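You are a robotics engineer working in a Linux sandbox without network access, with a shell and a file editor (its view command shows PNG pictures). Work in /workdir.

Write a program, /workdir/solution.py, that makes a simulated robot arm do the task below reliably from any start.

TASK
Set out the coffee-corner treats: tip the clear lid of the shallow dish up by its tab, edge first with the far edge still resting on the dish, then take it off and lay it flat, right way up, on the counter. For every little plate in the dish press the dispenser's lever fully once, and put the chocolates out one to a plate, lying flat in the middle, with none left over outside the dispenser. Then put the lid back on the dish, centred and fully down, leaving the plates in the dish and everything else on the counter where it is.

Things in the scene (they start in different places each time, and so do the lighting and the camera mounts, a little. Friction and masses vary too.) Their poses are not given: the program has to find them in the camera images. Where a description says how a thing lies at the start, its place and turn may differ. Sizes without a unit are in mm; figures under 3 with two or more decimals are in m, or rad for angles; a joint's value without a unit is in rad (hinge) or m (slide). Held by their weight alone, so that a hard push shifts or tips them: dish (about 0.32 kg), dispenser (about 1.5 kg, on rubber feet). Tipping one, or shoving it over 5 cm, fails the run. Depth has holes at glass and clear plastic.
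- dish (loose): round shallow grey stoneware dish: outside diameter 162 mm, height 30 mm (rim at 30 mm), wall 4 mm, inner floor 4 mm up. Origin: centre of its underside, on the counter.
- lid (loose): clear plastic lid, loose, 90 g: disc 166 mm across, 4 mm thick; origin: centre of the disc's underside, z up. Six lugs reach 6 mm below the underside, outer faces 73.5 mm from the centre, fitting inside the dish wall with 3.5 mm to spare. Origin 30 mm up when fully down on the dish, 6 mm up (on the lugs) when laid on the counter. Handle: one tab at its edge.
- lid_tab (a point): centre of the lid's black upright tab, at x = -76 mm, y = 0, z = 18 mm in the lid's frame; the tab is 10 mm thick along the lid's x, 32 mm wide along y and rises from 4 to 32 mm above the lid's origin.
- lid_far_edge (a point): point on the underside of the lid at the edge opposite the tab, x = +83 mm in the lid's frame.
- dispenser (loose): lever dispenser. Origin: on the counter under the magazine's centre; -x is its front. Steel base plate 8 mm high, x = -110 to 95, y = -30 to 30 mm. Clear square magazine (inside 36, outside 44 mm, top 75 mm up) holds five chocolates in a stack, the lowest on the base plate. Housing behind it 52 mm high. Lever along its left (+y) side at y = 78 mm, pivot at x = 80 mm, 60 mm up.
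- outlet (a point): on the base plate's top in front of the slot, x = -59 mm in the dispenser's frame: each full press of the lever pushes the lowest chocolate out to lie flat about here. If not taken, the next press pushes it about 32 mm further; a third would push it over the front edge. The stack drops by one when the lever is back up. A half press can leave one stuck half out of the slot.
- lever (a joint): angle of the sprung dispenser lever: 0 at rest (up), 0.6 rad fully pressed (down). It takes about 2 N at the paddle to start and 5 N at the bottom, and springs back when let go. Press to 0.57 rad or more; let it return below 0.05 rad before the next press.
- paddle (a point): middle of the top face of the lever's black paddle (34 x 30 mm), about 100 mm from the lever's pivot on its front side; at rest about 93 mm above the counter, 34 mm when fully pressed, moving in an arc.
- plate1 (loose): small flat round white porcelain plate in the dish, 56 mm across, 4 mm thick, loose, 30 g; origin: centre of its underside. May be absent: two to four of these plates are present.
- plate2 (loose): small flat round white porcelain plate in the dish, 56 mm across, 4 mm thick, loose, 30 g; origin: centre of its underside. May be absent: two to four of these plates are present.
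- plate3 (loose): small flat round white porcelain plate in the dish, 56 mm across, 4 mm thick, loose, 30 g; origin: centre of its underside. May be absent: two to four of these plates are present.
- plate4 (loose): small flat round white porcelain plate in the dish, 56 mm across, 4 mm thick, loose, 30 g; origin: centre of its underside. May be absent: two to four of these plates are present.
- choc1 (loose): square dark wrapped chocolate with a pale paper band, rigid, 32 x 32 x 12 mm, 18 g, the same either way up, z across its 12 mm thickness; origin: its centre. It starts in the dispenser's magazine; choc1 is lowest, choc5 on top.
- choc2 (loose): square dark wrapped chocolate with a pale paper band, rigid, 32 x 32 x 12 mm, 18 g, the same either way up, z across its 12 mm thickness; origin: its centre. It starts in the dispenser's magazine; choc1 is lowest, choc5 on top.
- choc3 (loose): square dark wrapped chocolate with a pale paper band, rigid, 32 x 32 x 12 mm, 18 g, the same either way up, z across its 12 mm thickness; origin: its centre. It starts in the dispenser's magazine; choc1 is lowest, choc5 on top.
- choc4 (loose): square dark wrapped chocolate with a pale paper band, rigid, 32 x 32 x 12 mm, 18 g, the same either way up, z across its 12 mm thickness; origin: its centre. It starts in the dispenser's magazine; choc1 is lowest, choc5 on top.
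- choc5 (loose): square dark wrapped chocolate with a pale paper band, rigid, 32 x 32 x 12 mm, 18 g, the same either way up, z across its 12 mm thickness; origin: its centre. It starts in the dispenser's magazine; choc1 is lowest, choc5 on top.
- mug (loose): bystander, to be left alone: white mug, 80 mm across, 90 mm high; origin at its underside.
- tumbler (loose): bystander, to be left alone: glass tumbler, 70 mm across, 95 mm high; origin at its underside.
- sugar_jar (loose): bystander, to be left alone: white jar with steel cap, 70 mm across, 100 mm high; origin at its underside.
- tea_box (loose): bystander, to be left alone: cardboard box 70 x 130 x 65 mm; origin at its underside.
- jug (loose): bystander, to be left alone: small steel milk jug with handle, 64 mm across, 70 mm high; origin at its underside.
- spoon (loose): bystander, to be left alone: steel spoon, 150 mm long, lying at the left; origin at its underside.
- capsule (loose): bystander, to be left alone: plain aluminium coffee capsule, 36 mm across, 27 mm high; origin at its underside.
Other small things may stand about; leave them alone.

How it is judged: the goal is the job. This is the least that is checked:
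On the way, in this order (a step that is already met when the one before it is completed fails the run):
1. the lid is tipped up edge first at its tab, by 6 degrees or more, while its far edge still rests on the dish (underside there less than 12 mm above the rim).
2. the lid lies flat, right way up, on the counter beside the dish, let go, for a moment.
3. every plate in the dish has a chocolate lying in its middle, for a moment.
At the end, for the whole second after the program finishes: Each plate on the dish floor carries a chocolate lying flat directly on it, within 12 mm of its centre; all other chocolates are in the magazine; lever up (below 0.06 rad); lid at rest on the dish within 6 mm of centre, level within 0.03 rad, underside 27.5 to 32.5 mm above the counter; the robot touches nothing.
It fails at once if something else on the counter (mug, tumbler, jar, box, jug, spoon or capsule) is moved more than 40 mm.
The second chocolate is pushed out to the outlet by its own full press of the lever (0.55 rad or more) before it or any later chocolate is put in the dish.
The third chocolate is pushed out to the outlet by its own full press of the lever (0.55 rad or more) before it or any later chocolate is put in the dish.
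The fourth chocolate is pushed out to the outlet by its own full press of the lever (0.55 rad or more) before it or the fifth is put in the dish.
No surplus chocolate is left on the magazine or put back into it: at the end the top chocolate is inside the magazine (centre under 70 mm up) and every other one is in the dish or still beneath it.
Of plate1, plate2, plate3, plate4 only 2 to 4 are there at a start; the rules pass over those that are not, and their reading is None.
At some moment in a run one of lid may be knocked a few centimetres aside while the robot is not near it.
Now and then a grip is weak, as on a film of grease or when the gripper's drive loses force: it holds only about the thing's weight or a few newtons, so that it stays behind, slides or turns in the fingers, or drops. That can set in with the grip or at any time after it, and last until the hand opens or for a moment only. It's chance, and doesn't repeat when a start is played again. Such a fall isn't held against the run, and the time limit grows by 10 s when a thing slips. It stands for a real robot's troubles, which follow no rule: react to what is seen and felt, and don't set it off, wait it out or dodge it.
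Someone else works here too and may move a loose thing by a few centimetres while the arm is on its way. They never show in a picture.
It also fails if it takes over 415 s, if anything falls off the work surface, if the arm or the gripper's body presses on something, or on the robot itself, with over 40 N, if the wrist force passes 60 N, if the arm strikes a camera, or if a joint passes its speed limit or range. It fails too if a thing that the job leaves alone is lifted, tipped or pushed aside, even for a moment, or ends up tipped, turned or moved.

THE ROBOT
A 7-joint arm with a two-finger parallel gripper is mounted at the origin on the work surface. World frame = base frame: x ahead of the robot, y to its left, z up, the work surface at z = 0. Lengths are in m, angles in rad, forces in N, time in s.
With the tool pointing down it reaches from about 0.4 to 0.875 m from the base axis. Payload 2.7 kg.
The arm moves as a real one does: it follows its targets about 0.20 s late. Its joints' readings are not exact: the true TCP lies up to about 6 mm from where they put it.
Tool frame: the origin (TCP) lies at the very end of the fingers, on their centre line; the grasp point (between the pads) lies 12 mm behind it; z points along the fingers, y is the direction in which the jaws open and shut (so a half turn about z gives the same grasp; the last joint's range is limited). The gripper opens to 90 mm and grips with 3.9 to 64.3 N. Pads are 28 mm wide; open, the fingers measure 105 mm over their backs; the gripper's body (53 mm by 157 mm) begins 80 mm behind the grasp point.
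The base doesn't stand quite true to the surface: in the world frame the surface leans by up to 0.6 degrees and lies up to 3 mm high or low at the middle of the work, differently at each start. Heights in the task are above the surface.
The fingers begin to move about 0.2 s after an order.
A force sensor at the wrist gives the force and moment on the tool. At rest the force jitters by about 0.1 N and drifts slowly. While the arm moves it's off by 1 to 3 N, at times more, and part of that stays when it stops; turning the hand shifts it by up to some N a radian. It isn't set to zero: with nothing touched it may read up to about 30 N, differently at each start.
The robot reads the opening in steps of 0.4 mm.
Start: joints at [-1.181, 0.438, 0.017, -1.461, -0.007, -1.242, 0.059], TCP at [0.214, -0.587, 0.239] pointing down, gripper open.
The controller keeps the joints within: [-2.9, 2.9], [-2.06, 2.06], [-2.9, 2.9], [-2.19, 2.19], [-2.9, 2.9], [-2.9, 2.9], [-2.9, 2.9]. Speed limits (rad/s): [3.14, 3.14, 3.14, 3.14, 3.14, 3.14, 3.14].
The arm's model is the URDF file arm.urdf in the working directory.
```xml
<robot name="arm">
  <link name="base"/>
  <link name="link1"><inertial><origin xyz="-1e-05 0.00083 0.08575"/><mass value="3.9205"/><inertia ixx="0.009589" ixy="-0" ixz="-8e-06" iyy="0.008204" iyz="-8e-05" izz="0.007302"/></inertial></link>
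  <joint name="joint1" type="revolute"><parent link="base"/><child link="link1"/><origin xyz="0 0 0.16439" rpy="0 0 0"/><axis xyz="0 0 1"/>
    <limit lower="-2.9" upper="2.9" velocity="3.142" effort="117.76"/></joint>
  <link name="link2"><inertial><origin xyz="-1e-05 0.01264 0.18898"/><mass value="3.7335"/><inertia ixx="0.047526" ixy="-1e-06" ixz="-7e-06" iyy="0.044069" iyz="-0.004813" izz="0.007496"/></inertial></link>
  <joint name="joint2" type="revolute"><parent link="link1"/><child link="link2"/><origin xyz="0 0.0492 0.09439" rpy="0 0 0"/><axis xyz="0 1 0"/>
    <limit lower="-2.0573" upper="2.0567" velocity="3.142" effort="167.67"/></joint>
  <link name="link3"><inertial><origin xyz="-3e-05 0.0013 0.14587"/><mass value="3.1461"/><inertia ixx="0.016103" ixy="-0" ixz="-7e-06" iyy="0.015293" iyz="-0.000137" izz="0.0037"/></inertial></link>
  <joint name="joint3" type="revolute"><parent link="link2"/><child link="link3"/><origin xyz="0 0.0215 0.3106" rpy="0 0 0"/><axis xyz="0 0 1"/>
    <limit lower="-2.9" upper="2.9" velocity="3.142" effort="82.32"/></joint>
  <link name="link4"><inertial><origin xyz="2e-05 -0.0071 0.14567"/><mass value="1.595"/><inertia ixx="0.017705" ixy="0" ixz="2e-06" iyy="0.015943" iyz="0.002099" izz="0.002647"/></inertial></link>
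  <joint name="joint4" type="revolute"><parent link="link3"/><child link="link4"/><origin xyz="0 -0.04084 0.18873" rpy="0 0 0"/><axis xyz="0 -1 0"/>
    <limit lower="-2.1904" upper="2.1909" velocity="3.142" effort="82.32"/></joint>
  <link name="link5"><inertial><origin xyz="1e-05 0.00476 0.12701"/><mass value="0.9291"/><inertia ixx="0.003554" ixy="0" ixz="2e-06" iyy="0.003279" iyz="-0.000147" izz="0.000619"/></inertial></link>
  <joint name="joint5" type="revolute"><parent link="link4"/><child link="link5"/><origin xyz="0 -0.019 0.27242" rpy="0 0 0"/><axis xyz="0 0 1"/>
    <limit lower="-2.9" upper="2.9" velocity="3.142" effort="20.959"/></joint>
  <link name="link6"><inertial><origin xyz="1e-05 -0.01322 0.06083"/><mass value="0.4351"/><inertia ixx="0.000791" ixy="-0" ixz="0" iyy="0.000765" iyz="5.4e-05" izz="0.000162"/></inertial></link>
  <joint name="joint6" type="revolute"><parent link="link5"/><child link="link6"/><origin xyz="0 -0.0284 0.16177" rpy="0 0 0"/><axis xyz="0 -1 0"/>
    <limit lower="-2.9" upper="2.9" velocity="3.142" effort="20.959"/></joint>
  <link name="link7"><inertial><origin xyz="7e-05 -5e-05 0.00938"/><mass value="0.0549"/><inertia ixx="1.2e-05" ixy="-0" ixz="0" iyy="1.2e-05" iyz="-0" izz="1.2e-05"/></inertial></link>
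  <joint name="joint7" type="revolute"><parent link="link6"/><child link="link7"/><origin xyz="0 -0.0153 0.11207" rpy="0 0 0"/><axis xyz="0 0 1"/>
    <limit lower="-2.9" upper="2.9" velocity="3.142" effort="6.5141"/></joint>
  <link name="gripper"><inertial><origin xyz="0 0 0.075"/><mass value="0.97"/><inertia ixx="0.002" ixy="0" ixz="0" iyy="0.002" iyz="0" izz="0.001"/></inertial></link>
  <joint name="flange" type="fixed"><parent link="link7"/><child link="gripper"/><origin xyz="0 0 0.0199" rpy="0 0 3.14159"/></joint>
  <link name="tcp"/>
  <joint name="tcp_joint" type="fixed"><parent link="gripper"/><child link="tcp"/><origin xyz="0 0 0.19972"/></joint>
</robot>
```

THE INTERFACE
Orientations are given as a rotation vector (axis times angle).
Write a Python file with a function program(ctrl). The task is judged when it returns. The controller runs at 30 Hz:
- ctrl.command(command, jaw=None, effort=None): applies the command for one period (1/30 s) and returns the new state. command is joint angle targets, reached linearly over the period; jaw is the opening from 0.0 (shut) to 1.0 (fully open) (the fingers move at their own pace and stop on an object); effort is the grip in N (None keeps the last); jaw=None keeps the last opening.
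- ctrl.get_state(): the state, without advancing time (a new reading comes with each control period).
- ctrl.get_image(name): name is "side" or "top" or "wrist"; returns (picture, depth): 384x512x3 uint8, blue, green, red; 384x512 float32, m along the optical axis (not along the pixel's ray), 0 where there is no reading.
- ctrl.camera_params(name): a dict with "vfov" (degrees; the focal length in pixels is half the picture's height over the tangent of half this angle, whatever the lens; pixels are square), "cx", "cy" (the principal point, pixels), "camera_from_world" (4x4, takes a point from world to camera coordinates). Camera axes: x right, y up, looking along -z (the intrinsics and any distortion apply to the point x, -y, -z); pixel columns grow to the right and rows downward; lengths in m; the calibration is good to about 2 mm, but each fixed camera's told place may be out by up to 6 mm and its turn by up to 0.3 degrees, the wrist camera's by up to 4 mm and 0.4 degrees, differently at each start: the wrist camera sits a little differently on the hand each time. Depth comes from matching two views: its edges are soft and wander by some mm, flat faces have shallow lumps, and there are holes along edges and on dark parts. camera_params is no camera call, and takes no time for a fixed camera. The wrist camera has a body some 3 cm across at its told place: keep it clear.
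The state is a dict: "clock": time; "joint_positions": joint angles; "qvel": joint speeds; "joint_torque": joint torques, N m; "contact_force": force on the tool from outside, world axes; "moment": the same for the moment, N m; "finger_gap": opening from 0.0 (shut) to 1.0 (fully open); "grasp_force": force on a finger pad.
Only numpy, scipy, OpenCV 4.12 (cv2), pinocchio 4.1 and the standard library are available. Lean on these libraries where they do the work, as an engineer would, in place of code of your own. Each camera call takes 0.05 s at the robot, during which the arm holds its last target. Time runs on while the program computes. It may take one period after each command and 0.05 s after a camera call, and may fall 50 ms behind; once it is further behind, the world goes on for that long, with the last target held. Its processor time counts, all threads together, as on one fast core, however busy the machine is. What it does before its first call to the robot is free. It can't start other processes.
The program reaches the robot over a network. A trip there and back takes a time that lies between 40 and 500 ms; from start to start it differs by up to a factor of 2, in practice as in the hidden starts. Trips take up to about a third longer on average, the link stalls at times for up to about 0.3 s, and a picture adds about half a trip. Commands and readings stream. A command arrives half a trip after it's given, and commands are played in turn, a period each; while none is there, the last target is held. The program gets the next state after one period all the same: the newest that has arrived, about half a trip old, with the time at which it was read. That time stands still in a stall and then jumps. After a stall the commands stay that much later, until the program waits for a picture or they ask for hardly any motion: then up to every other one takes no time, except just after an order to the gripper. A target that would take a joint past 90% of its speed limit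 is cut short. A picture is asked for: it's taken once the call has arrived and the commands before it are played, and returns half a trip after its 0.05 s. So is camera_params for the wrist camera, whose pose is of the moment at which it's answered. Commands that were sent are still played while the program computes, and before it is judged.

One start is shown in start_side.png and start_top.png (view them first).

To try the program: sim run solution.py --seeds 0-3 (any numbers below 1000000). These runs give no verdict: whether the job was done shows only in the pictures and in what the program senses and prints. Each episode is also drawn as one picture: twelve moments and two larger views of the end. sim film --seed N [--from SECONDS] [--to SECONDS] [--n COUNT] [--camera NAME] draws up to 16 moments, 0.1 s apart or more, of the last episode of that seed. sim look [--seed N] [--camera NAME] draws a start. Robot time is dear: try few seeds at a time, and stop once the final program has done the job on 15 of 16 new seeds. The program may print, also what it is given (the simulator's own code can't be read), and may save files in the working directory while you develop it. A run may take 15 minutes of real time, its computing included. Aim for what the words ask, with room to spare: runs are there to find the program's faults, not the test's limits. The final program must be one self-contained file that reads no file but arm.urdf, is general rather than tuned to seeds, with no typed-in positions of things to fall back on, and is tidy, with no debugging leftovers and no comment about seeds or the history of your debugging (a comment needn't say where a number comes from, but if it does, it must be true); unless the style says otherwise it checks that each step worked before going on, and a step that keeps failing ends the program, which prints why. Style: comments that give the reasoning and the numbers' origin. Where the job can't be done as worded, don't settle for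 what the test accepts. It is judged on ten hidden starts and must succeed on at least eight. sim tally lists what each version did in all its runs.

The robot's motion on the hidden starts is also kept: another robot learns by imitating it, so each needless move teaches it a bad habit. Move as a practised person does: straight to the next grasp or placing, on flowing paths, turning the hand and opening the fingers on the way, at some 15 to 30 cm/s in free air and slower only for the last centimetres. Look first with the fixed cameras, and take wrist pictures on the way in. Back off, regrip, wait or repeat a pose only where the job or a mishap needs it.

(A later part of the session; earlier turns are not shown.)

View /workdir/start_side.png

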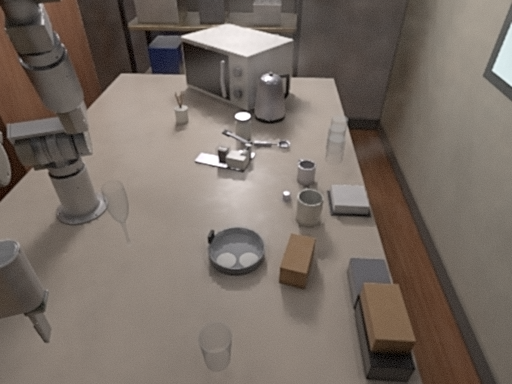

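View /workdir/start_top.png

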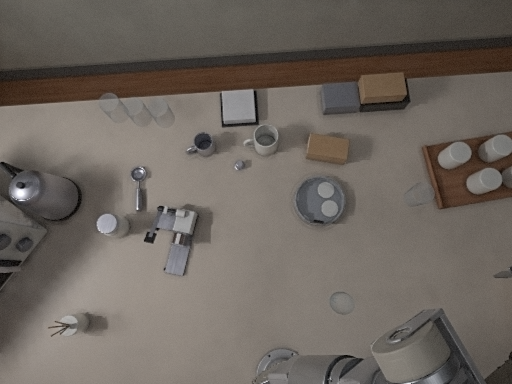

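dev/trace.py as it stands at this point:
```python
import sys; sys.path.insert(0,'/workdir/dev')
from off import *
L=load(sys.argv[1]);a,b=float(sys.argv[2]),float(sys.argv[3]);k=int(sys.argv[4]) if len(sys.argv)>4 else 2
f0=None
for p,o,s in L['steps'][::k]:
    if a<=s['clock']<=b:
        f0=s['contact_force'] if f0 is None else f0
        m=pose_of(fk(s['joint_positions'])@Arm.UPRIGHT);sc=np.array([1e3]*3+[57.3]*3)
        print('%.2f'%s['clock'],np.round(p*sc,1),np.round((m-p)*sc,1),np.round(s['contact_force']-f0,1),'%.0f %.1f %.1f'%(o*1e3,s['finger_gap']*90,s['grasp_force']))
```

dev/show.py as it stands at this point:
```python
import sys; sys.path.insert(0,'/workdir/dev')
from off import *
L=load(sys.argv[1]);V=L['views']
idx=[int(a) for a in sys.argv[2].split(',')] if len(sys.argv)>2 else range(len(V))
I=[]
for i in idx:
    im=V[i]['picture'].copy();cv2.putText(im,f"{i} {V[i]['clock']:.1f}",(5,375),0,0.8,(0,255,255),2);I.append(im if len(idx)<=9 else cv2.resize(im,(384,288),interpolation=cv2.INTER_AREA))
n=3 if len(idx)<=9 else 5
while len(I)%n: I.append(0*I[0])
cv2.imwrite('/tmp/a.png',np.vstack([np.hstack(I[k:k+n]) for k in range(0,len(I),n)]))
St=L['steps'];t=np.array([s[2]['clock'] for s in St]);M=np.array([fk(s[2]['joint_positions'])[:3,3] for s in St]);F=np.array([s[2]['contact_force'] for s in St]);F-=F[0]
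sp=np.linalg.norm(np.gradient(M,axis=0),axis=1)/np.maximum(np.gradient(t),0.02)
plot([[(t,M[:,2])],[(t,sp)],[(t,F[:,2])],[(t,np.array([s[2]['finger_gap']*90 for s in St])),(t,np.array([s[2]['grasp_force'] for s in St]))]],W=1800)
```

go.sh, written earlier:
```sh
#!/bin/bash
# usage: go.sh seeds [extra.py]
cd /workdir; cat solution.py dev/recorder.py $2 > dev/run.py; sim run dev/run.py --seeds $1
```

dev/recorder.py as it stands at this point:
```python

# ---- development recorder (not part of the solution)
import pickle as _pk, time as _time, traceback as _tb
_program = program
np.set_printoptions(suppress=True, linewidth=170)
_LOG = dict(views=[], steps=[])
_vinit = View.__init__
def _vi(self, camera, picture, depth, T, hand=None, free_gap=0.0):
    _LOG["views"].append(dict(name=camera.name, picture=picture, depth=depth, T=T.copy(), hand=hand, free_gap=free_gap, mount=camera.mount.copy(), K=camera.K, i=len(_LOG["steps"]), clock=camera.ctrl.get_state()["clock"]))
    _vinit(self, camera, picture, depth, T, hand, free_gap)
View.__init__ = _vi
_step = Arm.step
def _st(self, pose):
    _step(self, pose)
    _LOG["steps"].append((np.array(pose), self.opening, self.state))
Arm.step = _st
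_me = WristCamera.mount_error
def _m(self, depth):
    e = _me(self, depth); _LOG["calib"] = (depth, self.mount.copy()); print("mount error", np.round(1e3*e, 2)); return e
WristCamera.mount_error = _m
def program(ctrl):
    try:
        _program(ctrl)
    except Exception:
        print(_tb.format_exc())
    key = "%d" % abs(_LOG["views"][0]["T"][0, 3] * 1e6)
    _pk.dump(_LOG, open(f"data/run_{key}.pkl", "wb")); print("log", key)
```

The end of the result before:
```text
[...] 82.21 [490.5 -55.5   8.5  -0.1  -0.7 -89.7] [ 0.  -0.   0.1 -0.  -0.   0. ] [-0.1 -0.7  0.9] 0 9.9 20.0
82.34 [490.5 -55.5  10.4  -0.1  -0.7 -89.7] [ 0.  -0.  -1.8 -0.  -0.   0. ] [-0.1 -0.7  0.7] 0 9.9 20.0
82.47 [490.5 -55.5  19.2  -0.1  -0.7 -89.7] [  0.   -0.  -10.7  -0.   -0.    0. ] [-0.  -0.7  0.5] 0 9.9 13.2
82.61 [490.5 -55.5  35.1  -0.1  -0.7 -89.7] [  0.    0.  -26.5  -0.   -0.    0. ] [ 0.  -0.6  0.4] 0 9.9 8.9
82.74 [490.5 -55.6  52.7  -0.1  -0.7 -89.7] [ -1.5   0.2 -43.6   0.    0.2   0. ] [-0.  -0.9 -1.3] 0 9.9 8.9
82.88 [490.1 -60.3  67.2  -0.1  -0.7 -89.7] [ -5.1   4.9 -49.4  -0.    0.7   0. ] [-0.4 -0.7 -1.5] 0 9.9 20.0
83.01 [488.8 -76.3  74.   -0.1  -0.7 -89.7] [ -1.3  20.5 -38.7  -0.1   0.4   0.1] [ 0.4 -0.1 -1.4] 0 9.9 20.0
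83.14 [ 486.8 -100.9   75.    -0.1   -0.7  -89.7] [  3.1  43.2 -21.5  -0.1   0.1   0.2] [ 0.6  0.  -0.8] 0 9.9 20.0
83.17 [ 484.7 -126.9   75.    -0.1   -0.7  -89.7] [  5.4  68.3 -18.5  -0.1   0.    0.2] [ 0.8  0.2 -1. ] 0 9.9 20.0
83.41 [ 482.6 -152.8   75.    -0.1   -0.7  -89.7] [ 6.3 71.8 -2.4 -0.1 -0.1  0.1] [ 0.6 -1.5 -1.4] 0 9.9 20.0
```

```bash
cd /workdir; cat >> dev/recorder.py <<'E'
    weak = [(round(s["clock"], 1), round(s["grasp_force"], 1), round(s["finger_gap"] * 90, 1)) for (p, o, s), e in zip(_LOG["steps"], _LOG["effort"]) if e and s["grasp_force"] < 0.8 * e]
    if weak: print("weak readings", weak[::max(1, len(weak) // 12)])
E
python3 - <<'E'
s=open('/workdir/dev/recorder.py').read()
s=s.replace("steps=[])","steps=[], effort=[])").replace("self.opening, self.state))\n","self.opening, self.state)); _LOG['effort'].append(self.effort if self.load else 0)\n")
open('/workdir/dev/recorder.py','w').write(s)
E
time dev/go.sh 1,4,5,6 > /tmp/o.txt; grep -v "DBG plate" /tmp/o.txt
```

```text
seed 1: ran (86.24 s, 1.02 s of it while the program computed)
  peaks (forces smoothed over 0.04 s; joint_speed as a share of its limit): {'wrist_N': 12.98, 'joint_speed': 0.52}; upsets: ['lid knocked at 44.2 s']
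  printed:
    mount error [-1.81  3.03  1.78]
       3.4 s  DBG lid [ 478.9 -296.7   29.4   -0.1    0.7   19.7]
       7.4 s  DBG held [-0.3  0.8  0.1  0.   0.   0. ]
       7.4 s  the lid is tipped by 13.0 degrees, far edge -2.1 mm from the rim
      10.0 s  DBG held [-0.5 -0.5  0.   0.   0.   0. ]
      12.3 s  DBG flat 0.6 5.9
      12.3 s  the lid lies on the counter
      15.4 s  DBG dispenser [448.  252.    0.4  -0.2   0.4  -3. ]
      15.4 s  DBG left 5 out []
      17.3 s  the lever is at its stop, with 8.3 N
      19.4 s  DBG left 4 out [array([-59.8,   0.7,  14.1])]
      19.4 s  DBG pick [388.5 255.8  15.   -0.5   0.4  -2.4] 0.0145
      24.7 s  DBG held [0.2 0.  2.9] -0.2
      30.7 s  DBG dispenser [448.  252.    0.3  -0.2   0.4  -3. ]
      30.7 s  DBG left 4 out []
      32.5 s  the lever is at its stop, with 8.4 N
      34.6 s  DBG left 3 out [array([-60.2,  -0.3,  14.2])]
      34.6 s  DBG pick [387.9 254.9  15.   -0.3   0.3  86.4] 0.0146
      39.9 s  DBG held [-0.4  0.   2.9] -0.4
      45.6 s  DBG dispenser [451.  252.    0.2  -0.4   0.3  -0. ]
      45.6 s  DBG left 3 out []
      47.5 s  the lever is at its stop, with 8.4 N
      49.5 s  DBG left 2 out [array([-62.4,   3.7,  14.5])]
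      49.5 s  DBG pick [388.7 255.8  14.9  -0.3   0.5  83. ] 0.0145
      56.6 s  DBG held [0.2 0.  2.9] -0.3
      62.6 s  DBG dispenser [448.  252.    0.3  -0.2   0.5  -3. ]
      62.6 s  DBG left 2 out []
      64.4 s  the lever is at its stop, with 10.6 N
      66.5 s  DBG left 1 out [array([-60.3,   0.5,  14. ])]
      66.5 s  DBG pick [388.  255.7  14.9  -0.2   0.3 -95.6] 0.0145
      71.8 s  DBG held [0.2 0.  3. ] -0.0
      77.4 s  DBG lid [ 510.4 -128.5    4.8   -0.4    0.7   20.4]
      81.8 s  DBG held [-0.4 -0.2  0.3 -0.  -0.   0. ]
      84.8 s  DBG lid [ 479.5 -297.1   29.8   -0.4    0.7   20.2]
      84.8 s  the lid is 1.9 mm off centre and 29.8 mm up
      84.8 s  done: 4 chocolates served and the lid back on
    log 310437
seed 4: ran (78.81 s, 0.91 s of it while the program computed)
  peaks (forces smoothed over 0.04 s; joint_speed as a share of its limit): {'wrist_N': 15.32, 'joint_speed': 0.47}
  printed:
    mount error [ 0.55  0.15 -1.87]
       6.1 s  DBG lid [575.7 269.5  31.8  -0.4   0.3 -46.3]
      10.3 s  DBG held [-0.  -0.   0.1 -0.   0.   0. ]
      10.3 s  the lid is tipped by 12.3 degrees, far edge -0.7 mm from the rim
      13.1 s  DBG held [-0.4 -0.5  0.   0.   0.   0. ]
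      15.4 s  DBG flat 0.6 5.7
      15.4 s  the lid lies on the counter
      18.1 s  DBG dispenser [ 463.  -360.     4.1   -0.2    0.6  -13. ]
      18.1 s  DBG left 5 out []
      20.0 s  the lever is at its stop, with 10.9 N
      22.1 s  DBG left 4 out [array([-57.7,  -1.8,  13.6])]
      22.1 s  DBG pick [ 406.6 -348.7   18.3   -0.5    0.6   77. ] 0.0144
      27.8 s  DBG held [0.2 0.  2.9] 0.5
      33.3 s  DBG dispenser [ 466.  -360.     3.5   -0.2    0.7  -10. ]
      33.3 s  DBG left 4 out []
      35.2 s  the lever is at its stop, with 11.3 N
      37.3 s  DBG left 3 out [array([-60.2,   0.4,  14.3])]
      37.3 s  DBG pick [ 407.  -349.1   18.4   -0.2    0.3 -100.4] 0.0144
      43.1 s  DBG held [0.4 0.  2.8] -0.2
      48.7 s  DBG dispenser [ 466.  -360.     3.8   -0.2    0.6  -10. ]
      48.7 s  DBG left 3 out []
      50.6 s  the lever is at its stop, with 9.9 N
      52.7 s  DBG left 2 out [array([-60.2,   0.4,  14. ])]
      52.7 s  DBG pick [ 406.9 -349.1   18.4   -0.7    0.1 -100.5] 0.0144
      56.0 s  serving a chocolate: it slipped out of the fingers
      57.4 s  DBG pick [ 405.3 -347.4   18.8    0.3   -0.3 -101. ] 0.0144
      63.3 s  DBG held [-0.3  0.   2.4] 0.2
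      69.2 s  DBG lid [530.2 -21.7   7.4  -0.4   0.6 -46.3]
      74.4 s  DBG held [ -0.8   0.5 -10.8  -0.    0.    0. ]
      77.3 s  DBG lid [575.  267.2  31.8  -0.4   0.4 -46.6]
      77.3 s  the lid is 2.3 mm off centre and 29.6 mm up
      77.3 s  done: 3 chocolates served and the lid back on
    log 310059
    weak readings [(54.7, 3.2, 32.1), (54.8, 0.4, 32.1), (54.9, 0.4, 32.1), (55.0, 0.4, 32.1), (55.1, 0.4, 32.1), (55.2, 0.0, 26.3), (55.3, 0.0, 5.0), (55.4, 0.0, 0.4), (55.5, 0.0, 0.4), (55.6, 0.0, 0.4), (55.7, 0.0, 0.4), (55.8, 0.0, 0.4), (55.9, 0.0, 0.4), (72.2, 10.0, 9.9)]
seed 5: ran (79.11 s, 0.69 s of it while the program computed)
  peaks (forces smoothed over 0.04 s; joint_speed as a share of its limit): {'wrist_N': 9.72, 'joint_speed': 0.41}; upsets: ['lid knocked at 24.3 s']
  printed:
    mount error [ 2.48 -0.91 -0.98]
       4.0 s  DBG lid [ 449.4 -279.4   25.7    0.3    0.2  -43.7]
       8.2 s  DBG held [ 0.8 -0.7  0.4 -0.  -0.  -0. ]
       8.2 s  the lid is tipped by 12.7 degrees, far edge -2.4 mm from the rim
      10.7 s  DBG held [-1.1  0.3  0.1  0.   0.   0. ]
      13.1 s  DBG flat 0.2 5.8
      13.1 s  the lid lies on the counter
      16.5 s  DBG dispenser [529.  297.    1.7   0.2  -0.2 -17. ]
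      16.5 s  DBG left 5 out []
      18.4 s  the lever is at its stop, with 9.1 N
      20.6 s  DBG left 4 out [array([-57.9,  -2.5,  14. ])]
      20.6 s  DBG pick [ 472.9  311.5   15.6    0.3   -0.2 -106.9] 0.0144
      26.2 s  DBG held [-0.6  0.   3. ] 0.3
      32.4 s  DBG dispenser [529.  297.    1.6   0.2  -0.1 -17. ]
      32.4 s  DBG left 4 out []
      34.4 s  the lever is at its stop, with 8.5 N
      36.6 s  DBG left 3 out [array([-58.1,  -3. ,  14.1])]
      36.6 s  DBG pick [472.5 311.1  15.7   0.1  -0.   70.9] 0.0144
      42.3 s  DBG held [-1.   0.   2.9] -0.2
      48.7 s  DBG dispenser [529.  297.    1.6   0.2  -0.1 -17. ]
      48.7 s  DBG left 3 out []
      50.7 s  the lever is at its stop, with 8.5 N
      52.9 s  DBG left 2 out [array([-58. ,  -3.5,  14.1])]
      52.9 s  DBG pick [ 472.5  310.6   15.7    0.8   -0.1 -107.3] 0.0144
      56.3 s  serving a chocolate: it slipped out of the fingers
      58.1 s  DBG pick [ 467.7  305.8   15.7    0.3   -0.7 -107.7] 0.0142
      63.8 s  DBG held [-0.2  0.   2.8] 0.2
      69.4 s  DBG lid [ 605.1 -101.2    3.2    0.2    0.1  -45.3]
      74.5 s  DBG held [-0.4 -0.9  0.   0.  -0.   0. ]
      77.6 s  DBG lid [ 449.6 -279.2   26.4    0.3    0.1  -46.4]
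      77.6 s  the lid is 1.7 mm off centre and 29.6 mm up
      77.6 s  done: 3 chocolates served and the lid back on
    log 312308
    weak readings [(55.0, 0.9, 32.1), (55.1, 0.8, 32.1), (55.2, 0.8, 32.1), (55.3, 0.8, 32.1), (55.4, 0.8, 32.1), (55.5, 0.0, 30.5), (55.6, 0.0, 7.6), (55.7, 0.0, 0.8), (55.8, 0.0, 0.4), (55.9, 0.0, 0.4), (56.0, 0.0, 0.4), (56.1, 0.0, 0.4), (56.2, 0.0, 0.4), (56.3, 0.0, 0.4)]
seed 6: ran (25.6 s, 0.48 s of it while the program computed)
  peaks (forces smoothed over 0.04 s; joint_speed as a share of its limit): {'wrist_N': 43.6, 'joint_speed': 0.18}; upsets: ['lid knocked at 16.4 s']
  printed:
    mount error [-0.86 -1.1   3.07]
       5.7 s  DBG lid [615.7 222.4  31.   -0.2   0.5 -39.4]
       9.8 s  DBG held [ 0.3 -0.8  0.5 -0.   0.  -0. ]
       9.8 s  the lid is tipped by 12.6 degrees, far edge -1.1 mm from the rim
      12.3 s  DBG held [0.1 0.5 0.1 0.  0.  0. ]
      14.6 s  DBG flat 0.6 6.2
      14.6 s  the lid lies on the counter
      17.5 s  DBG dispenser [ 565.  -318.     0.3   -0.     0.7   -7. ]
      17.5 s  DBG left 5 out []
    Stopped: the lever's stop can't be felt.
    log 347619
seed 1 drawn, picture: /workdir/pics/film_22_1.png
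seed 4 drawn, picture: /workdir/pics/film_22_4.png
seed 5 drawn, picture: /workdir/pics/film_22_5.png
seed 6 drawn, picture: /workdir/pics/film_22_6.png
4 run

real	2m20.076s
user	0m0.045s
sys	0m0.011s
```

```bash
cd /workdir; python3 dev/trace.py 347619 17.4 22 3; echo; python3 dev/trace.py 310059 71 73.2 2;  python3 dev/trace.py 310437 46.3 48 3; python3 dev/show.py 347619 0,4,5
```

View /tmp/a.png

```text
17.52 [ 533.5 -232.6  125.4   -0.2    0.6  -10. ] [-0.2  0.2  0.1  0.   0.  -0. ] [0. 0. 0.] 0 0.4 0.0
17.62 [ 535.8 -233.3  124.1   -0.2    0.6   -9.7] [-2.5  0.8  1.4 -0.  -0.  -0.3] [-0.1  0.1 -0. ] 0 0.4 0.0
17.73 [ 542.4 -235.1  119.9   -0.1    0.6   -8.9] [-9.1  2.6  5.7 -0.1 -0.  -1.1] [-0.  0.  0.] 0 0.4 0.0
17.82 [ 550.6 -237.5  112.5   -0.1    0.6   -7.8] [-17.2   4.9  13.   -0.1  -0.1  -2.2] [-0.1  0.   0.1] 0 0.4 0.0
17.93 [ 555.7 -239.   103.8   -0.1    0.7   -7.2] [-21.3   6.   21.2  -0.1  -0.1  -2.8] [-0.3 -0.2  0.2] 0 0.4 0.0
18.03 [ 556.9 -239.3   95.    -0.     0.7   -7. ] [-18.9   5.1  27.9  -0.1  -0.1  -2.4] [-0.2  0.1  0.4] 0 0.4 0.0
18.12 [ 556.8 -239.3   86.4   -0.     0.7   -7. ] [-13.8   3.3  32.3  -0.1   0.   -1.8] [ 0.3 -0.4  0.5] 0 0.4 0.0
18.23 [ 556.7 -239.3   77.8   -0.     0.7   -7. ] [-8.6  1.4 33.9  0.   0.2 -1. ] [-0.2 -0.5 -0. ] 0 0.4 0.0
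18.33 [ 556.6 -239.4   69.1   -0.     0.7   -7. ] [-3.7 -0.2 33.3  0.   0.2 -0.5] [-0.3 -0.8  0. ] 0 0.4 0.0
18.43 [ 556.5 -239.4   60.5   -0.     0.7   -7. ] [-2.1 -0.7 34.8  0.1  0.2 -0.3] [-3.7  1.   3.3] 0 0.4 1.6
18.53 [ 556.4 -239.4   52.6   -0.     0.7   -7. ] [ 2.3 -2.2 35.4 -0.1 -0.2 -0.2] [-2.1  0.6  4.2] 0 0.4 1.5
18.63 [ 556.3 -239.4   46.2   -0.     0.7   -7. ] [ 2.  -2.1 33.1 -0.1 -0.2 -0.2] [-3.6 -1.4  4.5] 0 0.4 1.9
18.73 [ 556.3 -239.4   41.6   -0.     0.7   -7. ] [ 0.9 -1.9 28.9 -0.1 -0.1 -0.1] [-3.8 -1.5  5. ] 0 0.4 2.1
18.82 [ 556.2 -239.4   38.7   -0.     0.7   -7. ] [ 0.5 -1.8 23.1 -0.1 -0.1 -0.1] [-3.8 -2.   5.6] 0 0.4 2.8
18.93 [ 556.2 -239.4   37.1   -0.     0.7   -7. ] [ 0.8 -1.8 17.1 -0.1 -0.1 -0.1] [-3.1 -2.1  6. ] 0 0.4 2.9
19.02 [ 556.2 -239.4   36.6   -0.     0.7   -7. ] [ 1.5 -1.9 11.6 -0.1 -0.2 -0.1] [-1.5 -1.4  6. ] 0 0.4 3.0
19.13 [ 556.2 -239.4   36.6   -0.     0.7   -7. ] [ 2.2 -2.   6.9 -0.1 -0.3 -0.1] [-0.2 -0.8  6.2] 0 0.4 2.9
19.23 [ 556.2 -239.4   36.6   -0.     0.7   -7. ] [ 2.7 -2.1  4.4 -0.1 -0.4 -0.1] [ 0.8 -0.2  6.3] 0 0.4 2.9
19.33 [ 556.2 -239.4   36.6   -0.     0.7   -7. ] [ 3.  -2.2  3.3 -0.1 -0.4 -0.1] [-0.6  1.3 14.6] 0 0.4 6.9
19.43 [ 556.2 -239.4   36.6   -0.     0.7   -7. ] [ 3.1 -2.2  3.2 -0.1 -0.4 -0.1] [-1.6  1.7 15.5] 0 0.4 7.4
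19.53 [ 556.2 -239.4   36.6   -0.     0.7   -7. ] [ 3.1 -2.2  3.2 -0.1 -0.4 -0.1] [-2.2  1.9 16. ] 0 0.4 7.8
19.63 [ 556.2 -239.4   36.6   -0.     0.7   -7. ] [ 3.1 -2.2  3.1 -0.1 -0.4 -0.1] [-2.4  2.1 16.3] 0 0.4 7.9
19.73 [ 556.2 -239.4   36.6   -0.     0.7   -7. ] [ 3.1 -2.2  3.1 -0.1 -0.4 -0.1] [-2.4  2.1 16.2] 0 0.4 8.0
19.82 [ 556.2 -239.4   36.6   -0.     0.7   -7. ] [ 3.1 -2.2  3.1 -0.1 -0.4 -0.1] [-2.4  2.  16.3] 0 0.4 8.0
19.93 [ 556.2 -239.4   35.6   -0.     0.7   -7. ] [ 3.1 -2.2  4.1 -0.1 -0.4 -0.1] [-2.4  2.1 16.4] 0 0.4 8.0
20.02 [ 556.2 -239.4   35.6   -0.     0.7   -7. ] [ 3.1 -2.2  4.1 -0.1 -0.4 -0.1] [-2.5  2.1 16.4] 0 0.4 8.0
20.13 [ 556.2 -239.4   35.6   -0.     0.7   -7. ] [ 3.1 -2.2  4.1 -0.1 -0.4 -0.1] [-2.5  2.1 16.3] 0 0.4 8.0
20.23 [ 556.2 -239.4   35.6   -0.     0.7   -7. ] [ 3.1 -2.2  4.1 -0.1 -0.4 -0.1] [-2.4  2.1 16.4] 0 0.4 8.0
20.33 [ 556.2 -239.4   35.6   -0.     0.7   -7. ] [ 3.1 -2.2  4.  -0.1 -0.5 -0.1] [-2.7  2.2 18.7] 0 0.4 9.1
20.43 [ 556.2 -239.4   35.6   -0.     0.7   -7. ] [ 3.1 -2.2  4.  -0.1 -0.5 -0. ] [-3.   2.4 19. ] 0 0.4 9.3
20.52 [ 556.2 -239.4   35.6   -0.     0.7   -7. ] [ 3.2 -2.2  4.  -0.1 -0.5 -0. ] [-3.   2.3 19.2] 0 0.4 9.4
20.62 [ 556.2 -239.4   35.6   -0.     0.7   -7. ] [ 3.2 -2.2  4.  -0.1 -0.5 -0.1] [-3.   2.3 19.1] 0 0.4 9.4
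20.73 [ 556.2 -239.4   35.6   -0.     0.7   -7. ] [ 3.1 -2.2  4.  -0.1 -0.5 -0. ] [-3.   2.4 19.2] 0 0.4 9.4
20.82 [ 556.2 -239.4   34.6   -0.     0.7   -7. ] [ 3.1 -2.2  5.  -0.1 -0.5 -0. ] [-3.   2.4 19.2] 0 0.4 9.4
20.93 [ 556.2 -239.4   34.6   -0.     0.7   -7. ] [ 3.1 -2.2  4.9 -0.1 -0.5 -0. ] [-3.   2.4 19.2] 0 0.4 9.4
21.03 [ 556.2 -239.4   34.6   -0.     0.7   -7. ] [ 3.2 -2.2  4.9 -0.1 -0.5 -0. ] [-3.1  1.8 20.7] 0 0.4 10.2
21.13 [ 556.2 -239.4   34.6   -0.     0.7   -7. ] [ 3.2 -2.1  4.6 -0.2 -0.5 -0. ] [-4.5  1.1 24.5] 0 0.4 12.2
21.23 [ 556.2 -239.4   34.6   -0.     0.7   -7. ] [ 3.2 -2.1  4.6 -0.2 -0.5 -0. ] [-4.8  1.2 24.9] 0 0.4 12.4
21.32 [ 556.2 -239.4   34.6   -0.     0.7   -7. ] [ 3.2 -2.1  4.6 -0.2 -0.5 -0. ] [-5.   1.3 25.2] 0 0.4 12.6
21.43 [ 556.2 -239.4   34.6   -0.     0.7   -7. ] [ 3.2 -2.1  4.6 -0.2 -0.5 -0. ] [-5.1  1.3 25.2] 0 0.4 12.6
21.52 [ 556.2 -239.4   34.6   -0.     0.7   -7. ] [ 3.2 -2.1  4.6 -0.2 -0.5 -0. ] [-5.1  1.4 25.4] 0 0.4 12.6
21.62 [ 556.2 -239.4   33.6   -0.     0.7   -7. ] [ 3.3 -2.2  5.6 -0.2 -0.5 -0. ] [-5.1  1.3 25.3] 0 0.4 12.6
21.73 [ 556.2 -239.4   33.6   -0.     0.7   -7. ] [ 3.2 -2.1  5.6 -0.2 -0.5 -0. ] [-5.1  1.3 25.4] 0 0.4 12.6
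21.83 [ 556.2 -239.4   33.6   -0.     0.7   -7. ] [ 3.3 -2.2  5.6 -0.2 -0.5 -0. ] [-5.   1.3 25.3] 0 0.4 12.6
21.93 [ 556.2 -239.4   33.6   -0.     0.7   -7. ] [ 3.3 -2.1  5.5 -0.2 -0.5 -0. ] [-5.7  1.7 25.6] 0 0.4 12.8

71.03 [477.8  33.3  14.6  -0.4   0.6  43.7] [ 0.3  0.1  0.3  0.  -0.   0. ] [0. 0. 0.] 0 22.1 0.0
71.10 [477.8  33.3  14.6  -0.4   0.6  43.7] [ 0.2  0.   0.2  0.  -0.   0. ] [ 0.  -0.1  0.1] 0 13.0 0.0
71.17 [477.8  33.3  14.6  -0.4   0.6  43.7] [ 0.2  0.   0.2  0.  -0.   0. ] [0.  0.  0.8] 0 9.9 20.0
71.23 [477.8  33.3  14.7  -0.4   0.6  43.7] [ 0.2  0.   0.1  0.  -0.   0. ] [ 0.1 -0.1  0.6] 0 9.9 20.0
71.27 [477.8  33.3  15.6  -0.4   0.6  43.7] [ 0.2  0.  -0.8  0.  -0.   0. ] [ 0.  -0.   0.5] 0 9.9 20.0
71.27 [477.8  33.3  17.9  -0.4   0.6  43.7] [ 0.2  0.  -3.1  0.  -0.   0. ] [ 0.  -0.   0.5] 0 9.9 20.0
71.43 [477.8  33.3  22.3  -0.4   0.6  43.7] [ 0.2  0.  -7.5  0.  -0.   0. ] [-0.  -0.   0.6] 0 9.9 20.0
71.50 [477.8  33.3  28.8  -0.4   0.6  43.7] [  0.2   0.1 -14.    0.   -0.    0. ] [ 0.  -0.   0.5] 0 9.9 20.0
71.57 [477.8  33.3  36.9  -0.4   0.6  43.7] [  0.2   0.  -22.1   0.   -0.    0. ] [-0.  -0.1  0.5] 0 9.9 20.0
71.62 [477.8  33.3  45.6  -0.4   0.6  43.7] [  0.2   0.  -30.8   0.   -0.    0. ] [-0.   0.1  0.6] 0 9.9 20.0
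71.69 [477.8  33.3  54.4  -0.4   0.6  43.7] [  0.2   0.  -39.6   0.   -0.    0. ] [-0.   0.   0.6] 0 9.9 20.0
71.76 [477.9  33.9  62.9  -0.4   0.6  43.7] [  0.1  -0.5 -48.1   0.   -0.    0. ] [0.1 0.1 0.4] 0 9.9 20.0
71.83 [478.2  36.   70.3  -0.4   0.6  43.7] [ -1.9  -3.  -54.7  -0.    0.2   0. ] [ 0.3  0.2 -1. ] 0 9.9 20.0
71.90 [479.   40.9  75.7  -0.4   0.6  43.7] [ -5.5  -8.4 -56.2  -0.1   0.6  -0. ] [-0.5  0.5 -1.4] 0 9.9 20.0
71.96 [480.2  48.9  79.   -0.4   0.6  43.7] [ -8.  -16.7 -54.2  -0.2   0.7  -0. ] [-0.5 -0.1 -1.3] 0 9.9 20.0
72.03 [481.8  59.7  80.4  -0.4   0.6  43.7] [ -8.7 -27.5 -47.3  -0.2   0.6   0. ] [-0.2 -0.3 -1.6] 0 9.9 20.0
72.10 [483.7  72.   80.7  -0.4   0.6  43.7] [ -8.4 -39.7 -37.   -0.2   0.3   0.1] [-0.2 -0.3 -1. ] 0 9.9 20.0
72.16 [485.6  84.9  80.6  -0.4   0.6  43.7] [ -9.  -52.2 -28.7  -0.2   0.2   0.1] [-0.2  0.1 -1.6] 0 9.9 20.0
72.23 [487.6  97.8  80.5  -0.4   0.6  43.7] [ -9.7 -63.5 -19.   -0.2   0.    0.2] [-0.7 -0.4 -1. ] 0 9.9 10.0
72.30 [489.5 110.7  80.4  -0.4   0.6  43.7] [-10.7 -72.9 -12.   -0.1  -0.1   0.1] [-0.5 -0.5 -0.5] 0 9.9 6.9
72.37 [491.4 123.6  80.3  -0.4   0.6  43.7] [-11.6 -80.   -6.7  -0.1  -0.1   0. ] [-0.3 -0.8 -1. ] 0 9.9 20.0
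72.42 [493.4 136.4  80.2  -0.4   0.6  43.7] [-12.4 -85.9  -3.6  -0.1  -0.1   0. ] [-0.5 -0.9 -1.7] 0 9.9 20.0
72.49 [495.3 149.3  80.1  -0.4   0.6  43.7] [-12.8 -88.9  -1.   -0.   -0.1   0. ] [ 0.5 -0.5 -1. ] 0 9.9 20.0
72.56 [497.3 162.2  80.   -0.4   0.6  43.7] [-12.5 -90.4   1.7   0.   -0.3   0. ] [ 0.  -0.3 -1. ] 0 9.9 20.0
72.63 [499.2 175.1  79.9  -0.4   0.6  43.7] [-11.8 -89.6   4.    0.1  -0.5   0.1] [ 0.4 -0.1 -0.5] 0 9.9 20.0
72.69 [501.2 188.   79.8  -0.4   0.6  43.7] [-12.  -91.6   4.8   0.1  -0.5   0.1] [ 0.2 -0.8 -1.2] 0 9.9 20.0
72.76 [503.1 200.9  79.7  -0.4   0.6  43.7] [-12.1 -91.8   5.2   0.1  -0.5   0.1] [ 0.1 -0.9 -0.9] 0 9.9 20.0
72.83 [505.1 213.8  79.5  -0.4   0.6  43.7] [-12.2 -91.9   5.3   0.1  -0.5   0.1] [-0.7  0.8 -0.9] 0 9.9 20.0
72.90 [507.  226.7  79.4  -0.4   0.6  43.7] [-12.  -90.3   5.4   0.1  -0.5   0.1] [ 0.5  0.3 -1.2] 0 9.9 20.0
72.96 [509.  239.6  79.3  -0.4   0.6  43.7] [-12.3 -91.9   5.5   0.1  -0.5   0.1] [ 1.  -0.7 -0.6] 0 9.9 20.0
73.03 [510.9 252.5  79.2  -0.4   0.6  43.7] [-12.4 -91.9   5.6   0.1  -0.5   0.1] [ 0.2 -0.3 -1.4] 0 9.9 20.0
73.09 [512.9 265.4  79.1  -0.4   0.6  43.7] [-12.4 -91.9   5.6   0.2  -0.5   0.1] [-0.   0.3 -0.8] 0 9.9 20.0
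73.17 [514.8 278.3  79.   -0.4   0.6  43.7] [-12.2 -90.2   5.7   0.2  -0.5   0.1] [-0.1  0.  -0.6] 0 9.9 20.0
46.37 [432.2 332.   83.   -0.4   0.3 180. ] [13.1  0.2 26.4  0.1  0.5 -1.2] [0. 0. 0.] 0 0.4 0.0
46.47 [432.1 331.9  74.4  -0.4   0.3 180. ] [ 5.4  0.5 29.5  0.   0.3 -0.5] [-0.1  0.4  1.3] 0 0.4 0.0
46.57 [432.1 331.9  65.7  -0.4   0.3 180. ] [ 2.3  1.  33.   0.2 -0.  -0.2] [-0.  -0.8  2.1] 0 0.4 0.9
46.67 [432.1 331.8  57.2  -0.4   0.3 180. ] [ 1.3  1.3 35.6  0.3 -0.2 -0.1] [-2.1 -0.5  3.3] 0 0.4 1.3
46.77 [432.  331.8  49.7  -0.4   0.3 180. ] [ 0.9  1.4 33.9  0.3 -0.2 -0.1] [-2.2 -0.7  4.2] 0 0.4 1.6
46.87 [432.  331.8  43.9  -0.4   0.3 180. ] [ 0.5  1.1 29.7  0.2 -0.1 -0. ] [-2.5  1.2  4.6] 0 0.4 1.8
46.97 [432.  331.7  39.9  -0.4   0.3 180. ] [ 0.1  1.  24.2  0.1 -0.  -0. ] [-4.1  1.8  5.7] 0 0.4 2.4
47.07 [432.  331.7  37.5  -0.4   0.3 180. ] [   0.2    0.9   18.3    0.1   -0.  -360. ] [-3.1  2.5  5.7] 0 0.4 2.8
47.17 [432.  331.7  36.3  -0.4   0.3 180. ] [   0.7    0.9   12.7    0.1   -0.1 -360. ] [-1.2  1.4  5.4] 0 0.4 2.8
47.27 [432.  331.7  36.1  -0.4   0.3 180. ] [   1.3    0.9    7.9    0.1   -0.2 -359.9] [0.7 0.2 6.2] 0 0.4 2.8
47.37 [432.  331.7  36.1  -0.4   0.3 180. ] [   1.9    0.9    4.5    0.1   -0.3 -359.9] [ 2.4 -1.   6.8] 0 0.4 2.7
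47.47 [432.  331.7  36.1  -0.4   0.3 180. ] [   2.3    0.9    2.5    0.1   -0.3 -359.8] [ 3.2 -1.6  7.1] 0 0.4 2.6
47.57 [432.  331.7  36.2  -0.4   0.3 180. ] [   2.4    0.9    1.7    0.1   -0.3 -359.8] [ 2.1 -2.5 12.4] 0 0.4 5.4
47.67 [432.  331.7  38.   -0.4   0.3 180. ] [   2.5    1.    -0.1    0.1   -0.3 -359.8] [ 1.5 -3.  13. ] 0 0.4 5.7
47.76 [432.1 331.6  43.8  -0.4   0.3 180. ] [   2.3    1.1   -6.     0.1   -0.3 -359.8] [ 1.3 -3.2 13.3] 0 0.4 5.9
47.87 [432.3 331.5  54.3  -0.4   0.3 180. ] [   2.1    1.2  -16.4    0.1   -0.3 -359.8] [ 1.2 -3.1 13.4] 0 0.4 5.9
47.97 [432.6 331.3  67.2  -0.4   0.3 180. ] [   1.9    1.4  -29.4    0.1   -0.3 -359.8] [ 1.3 -3.2 13.3] 0 0.4 5.9
```

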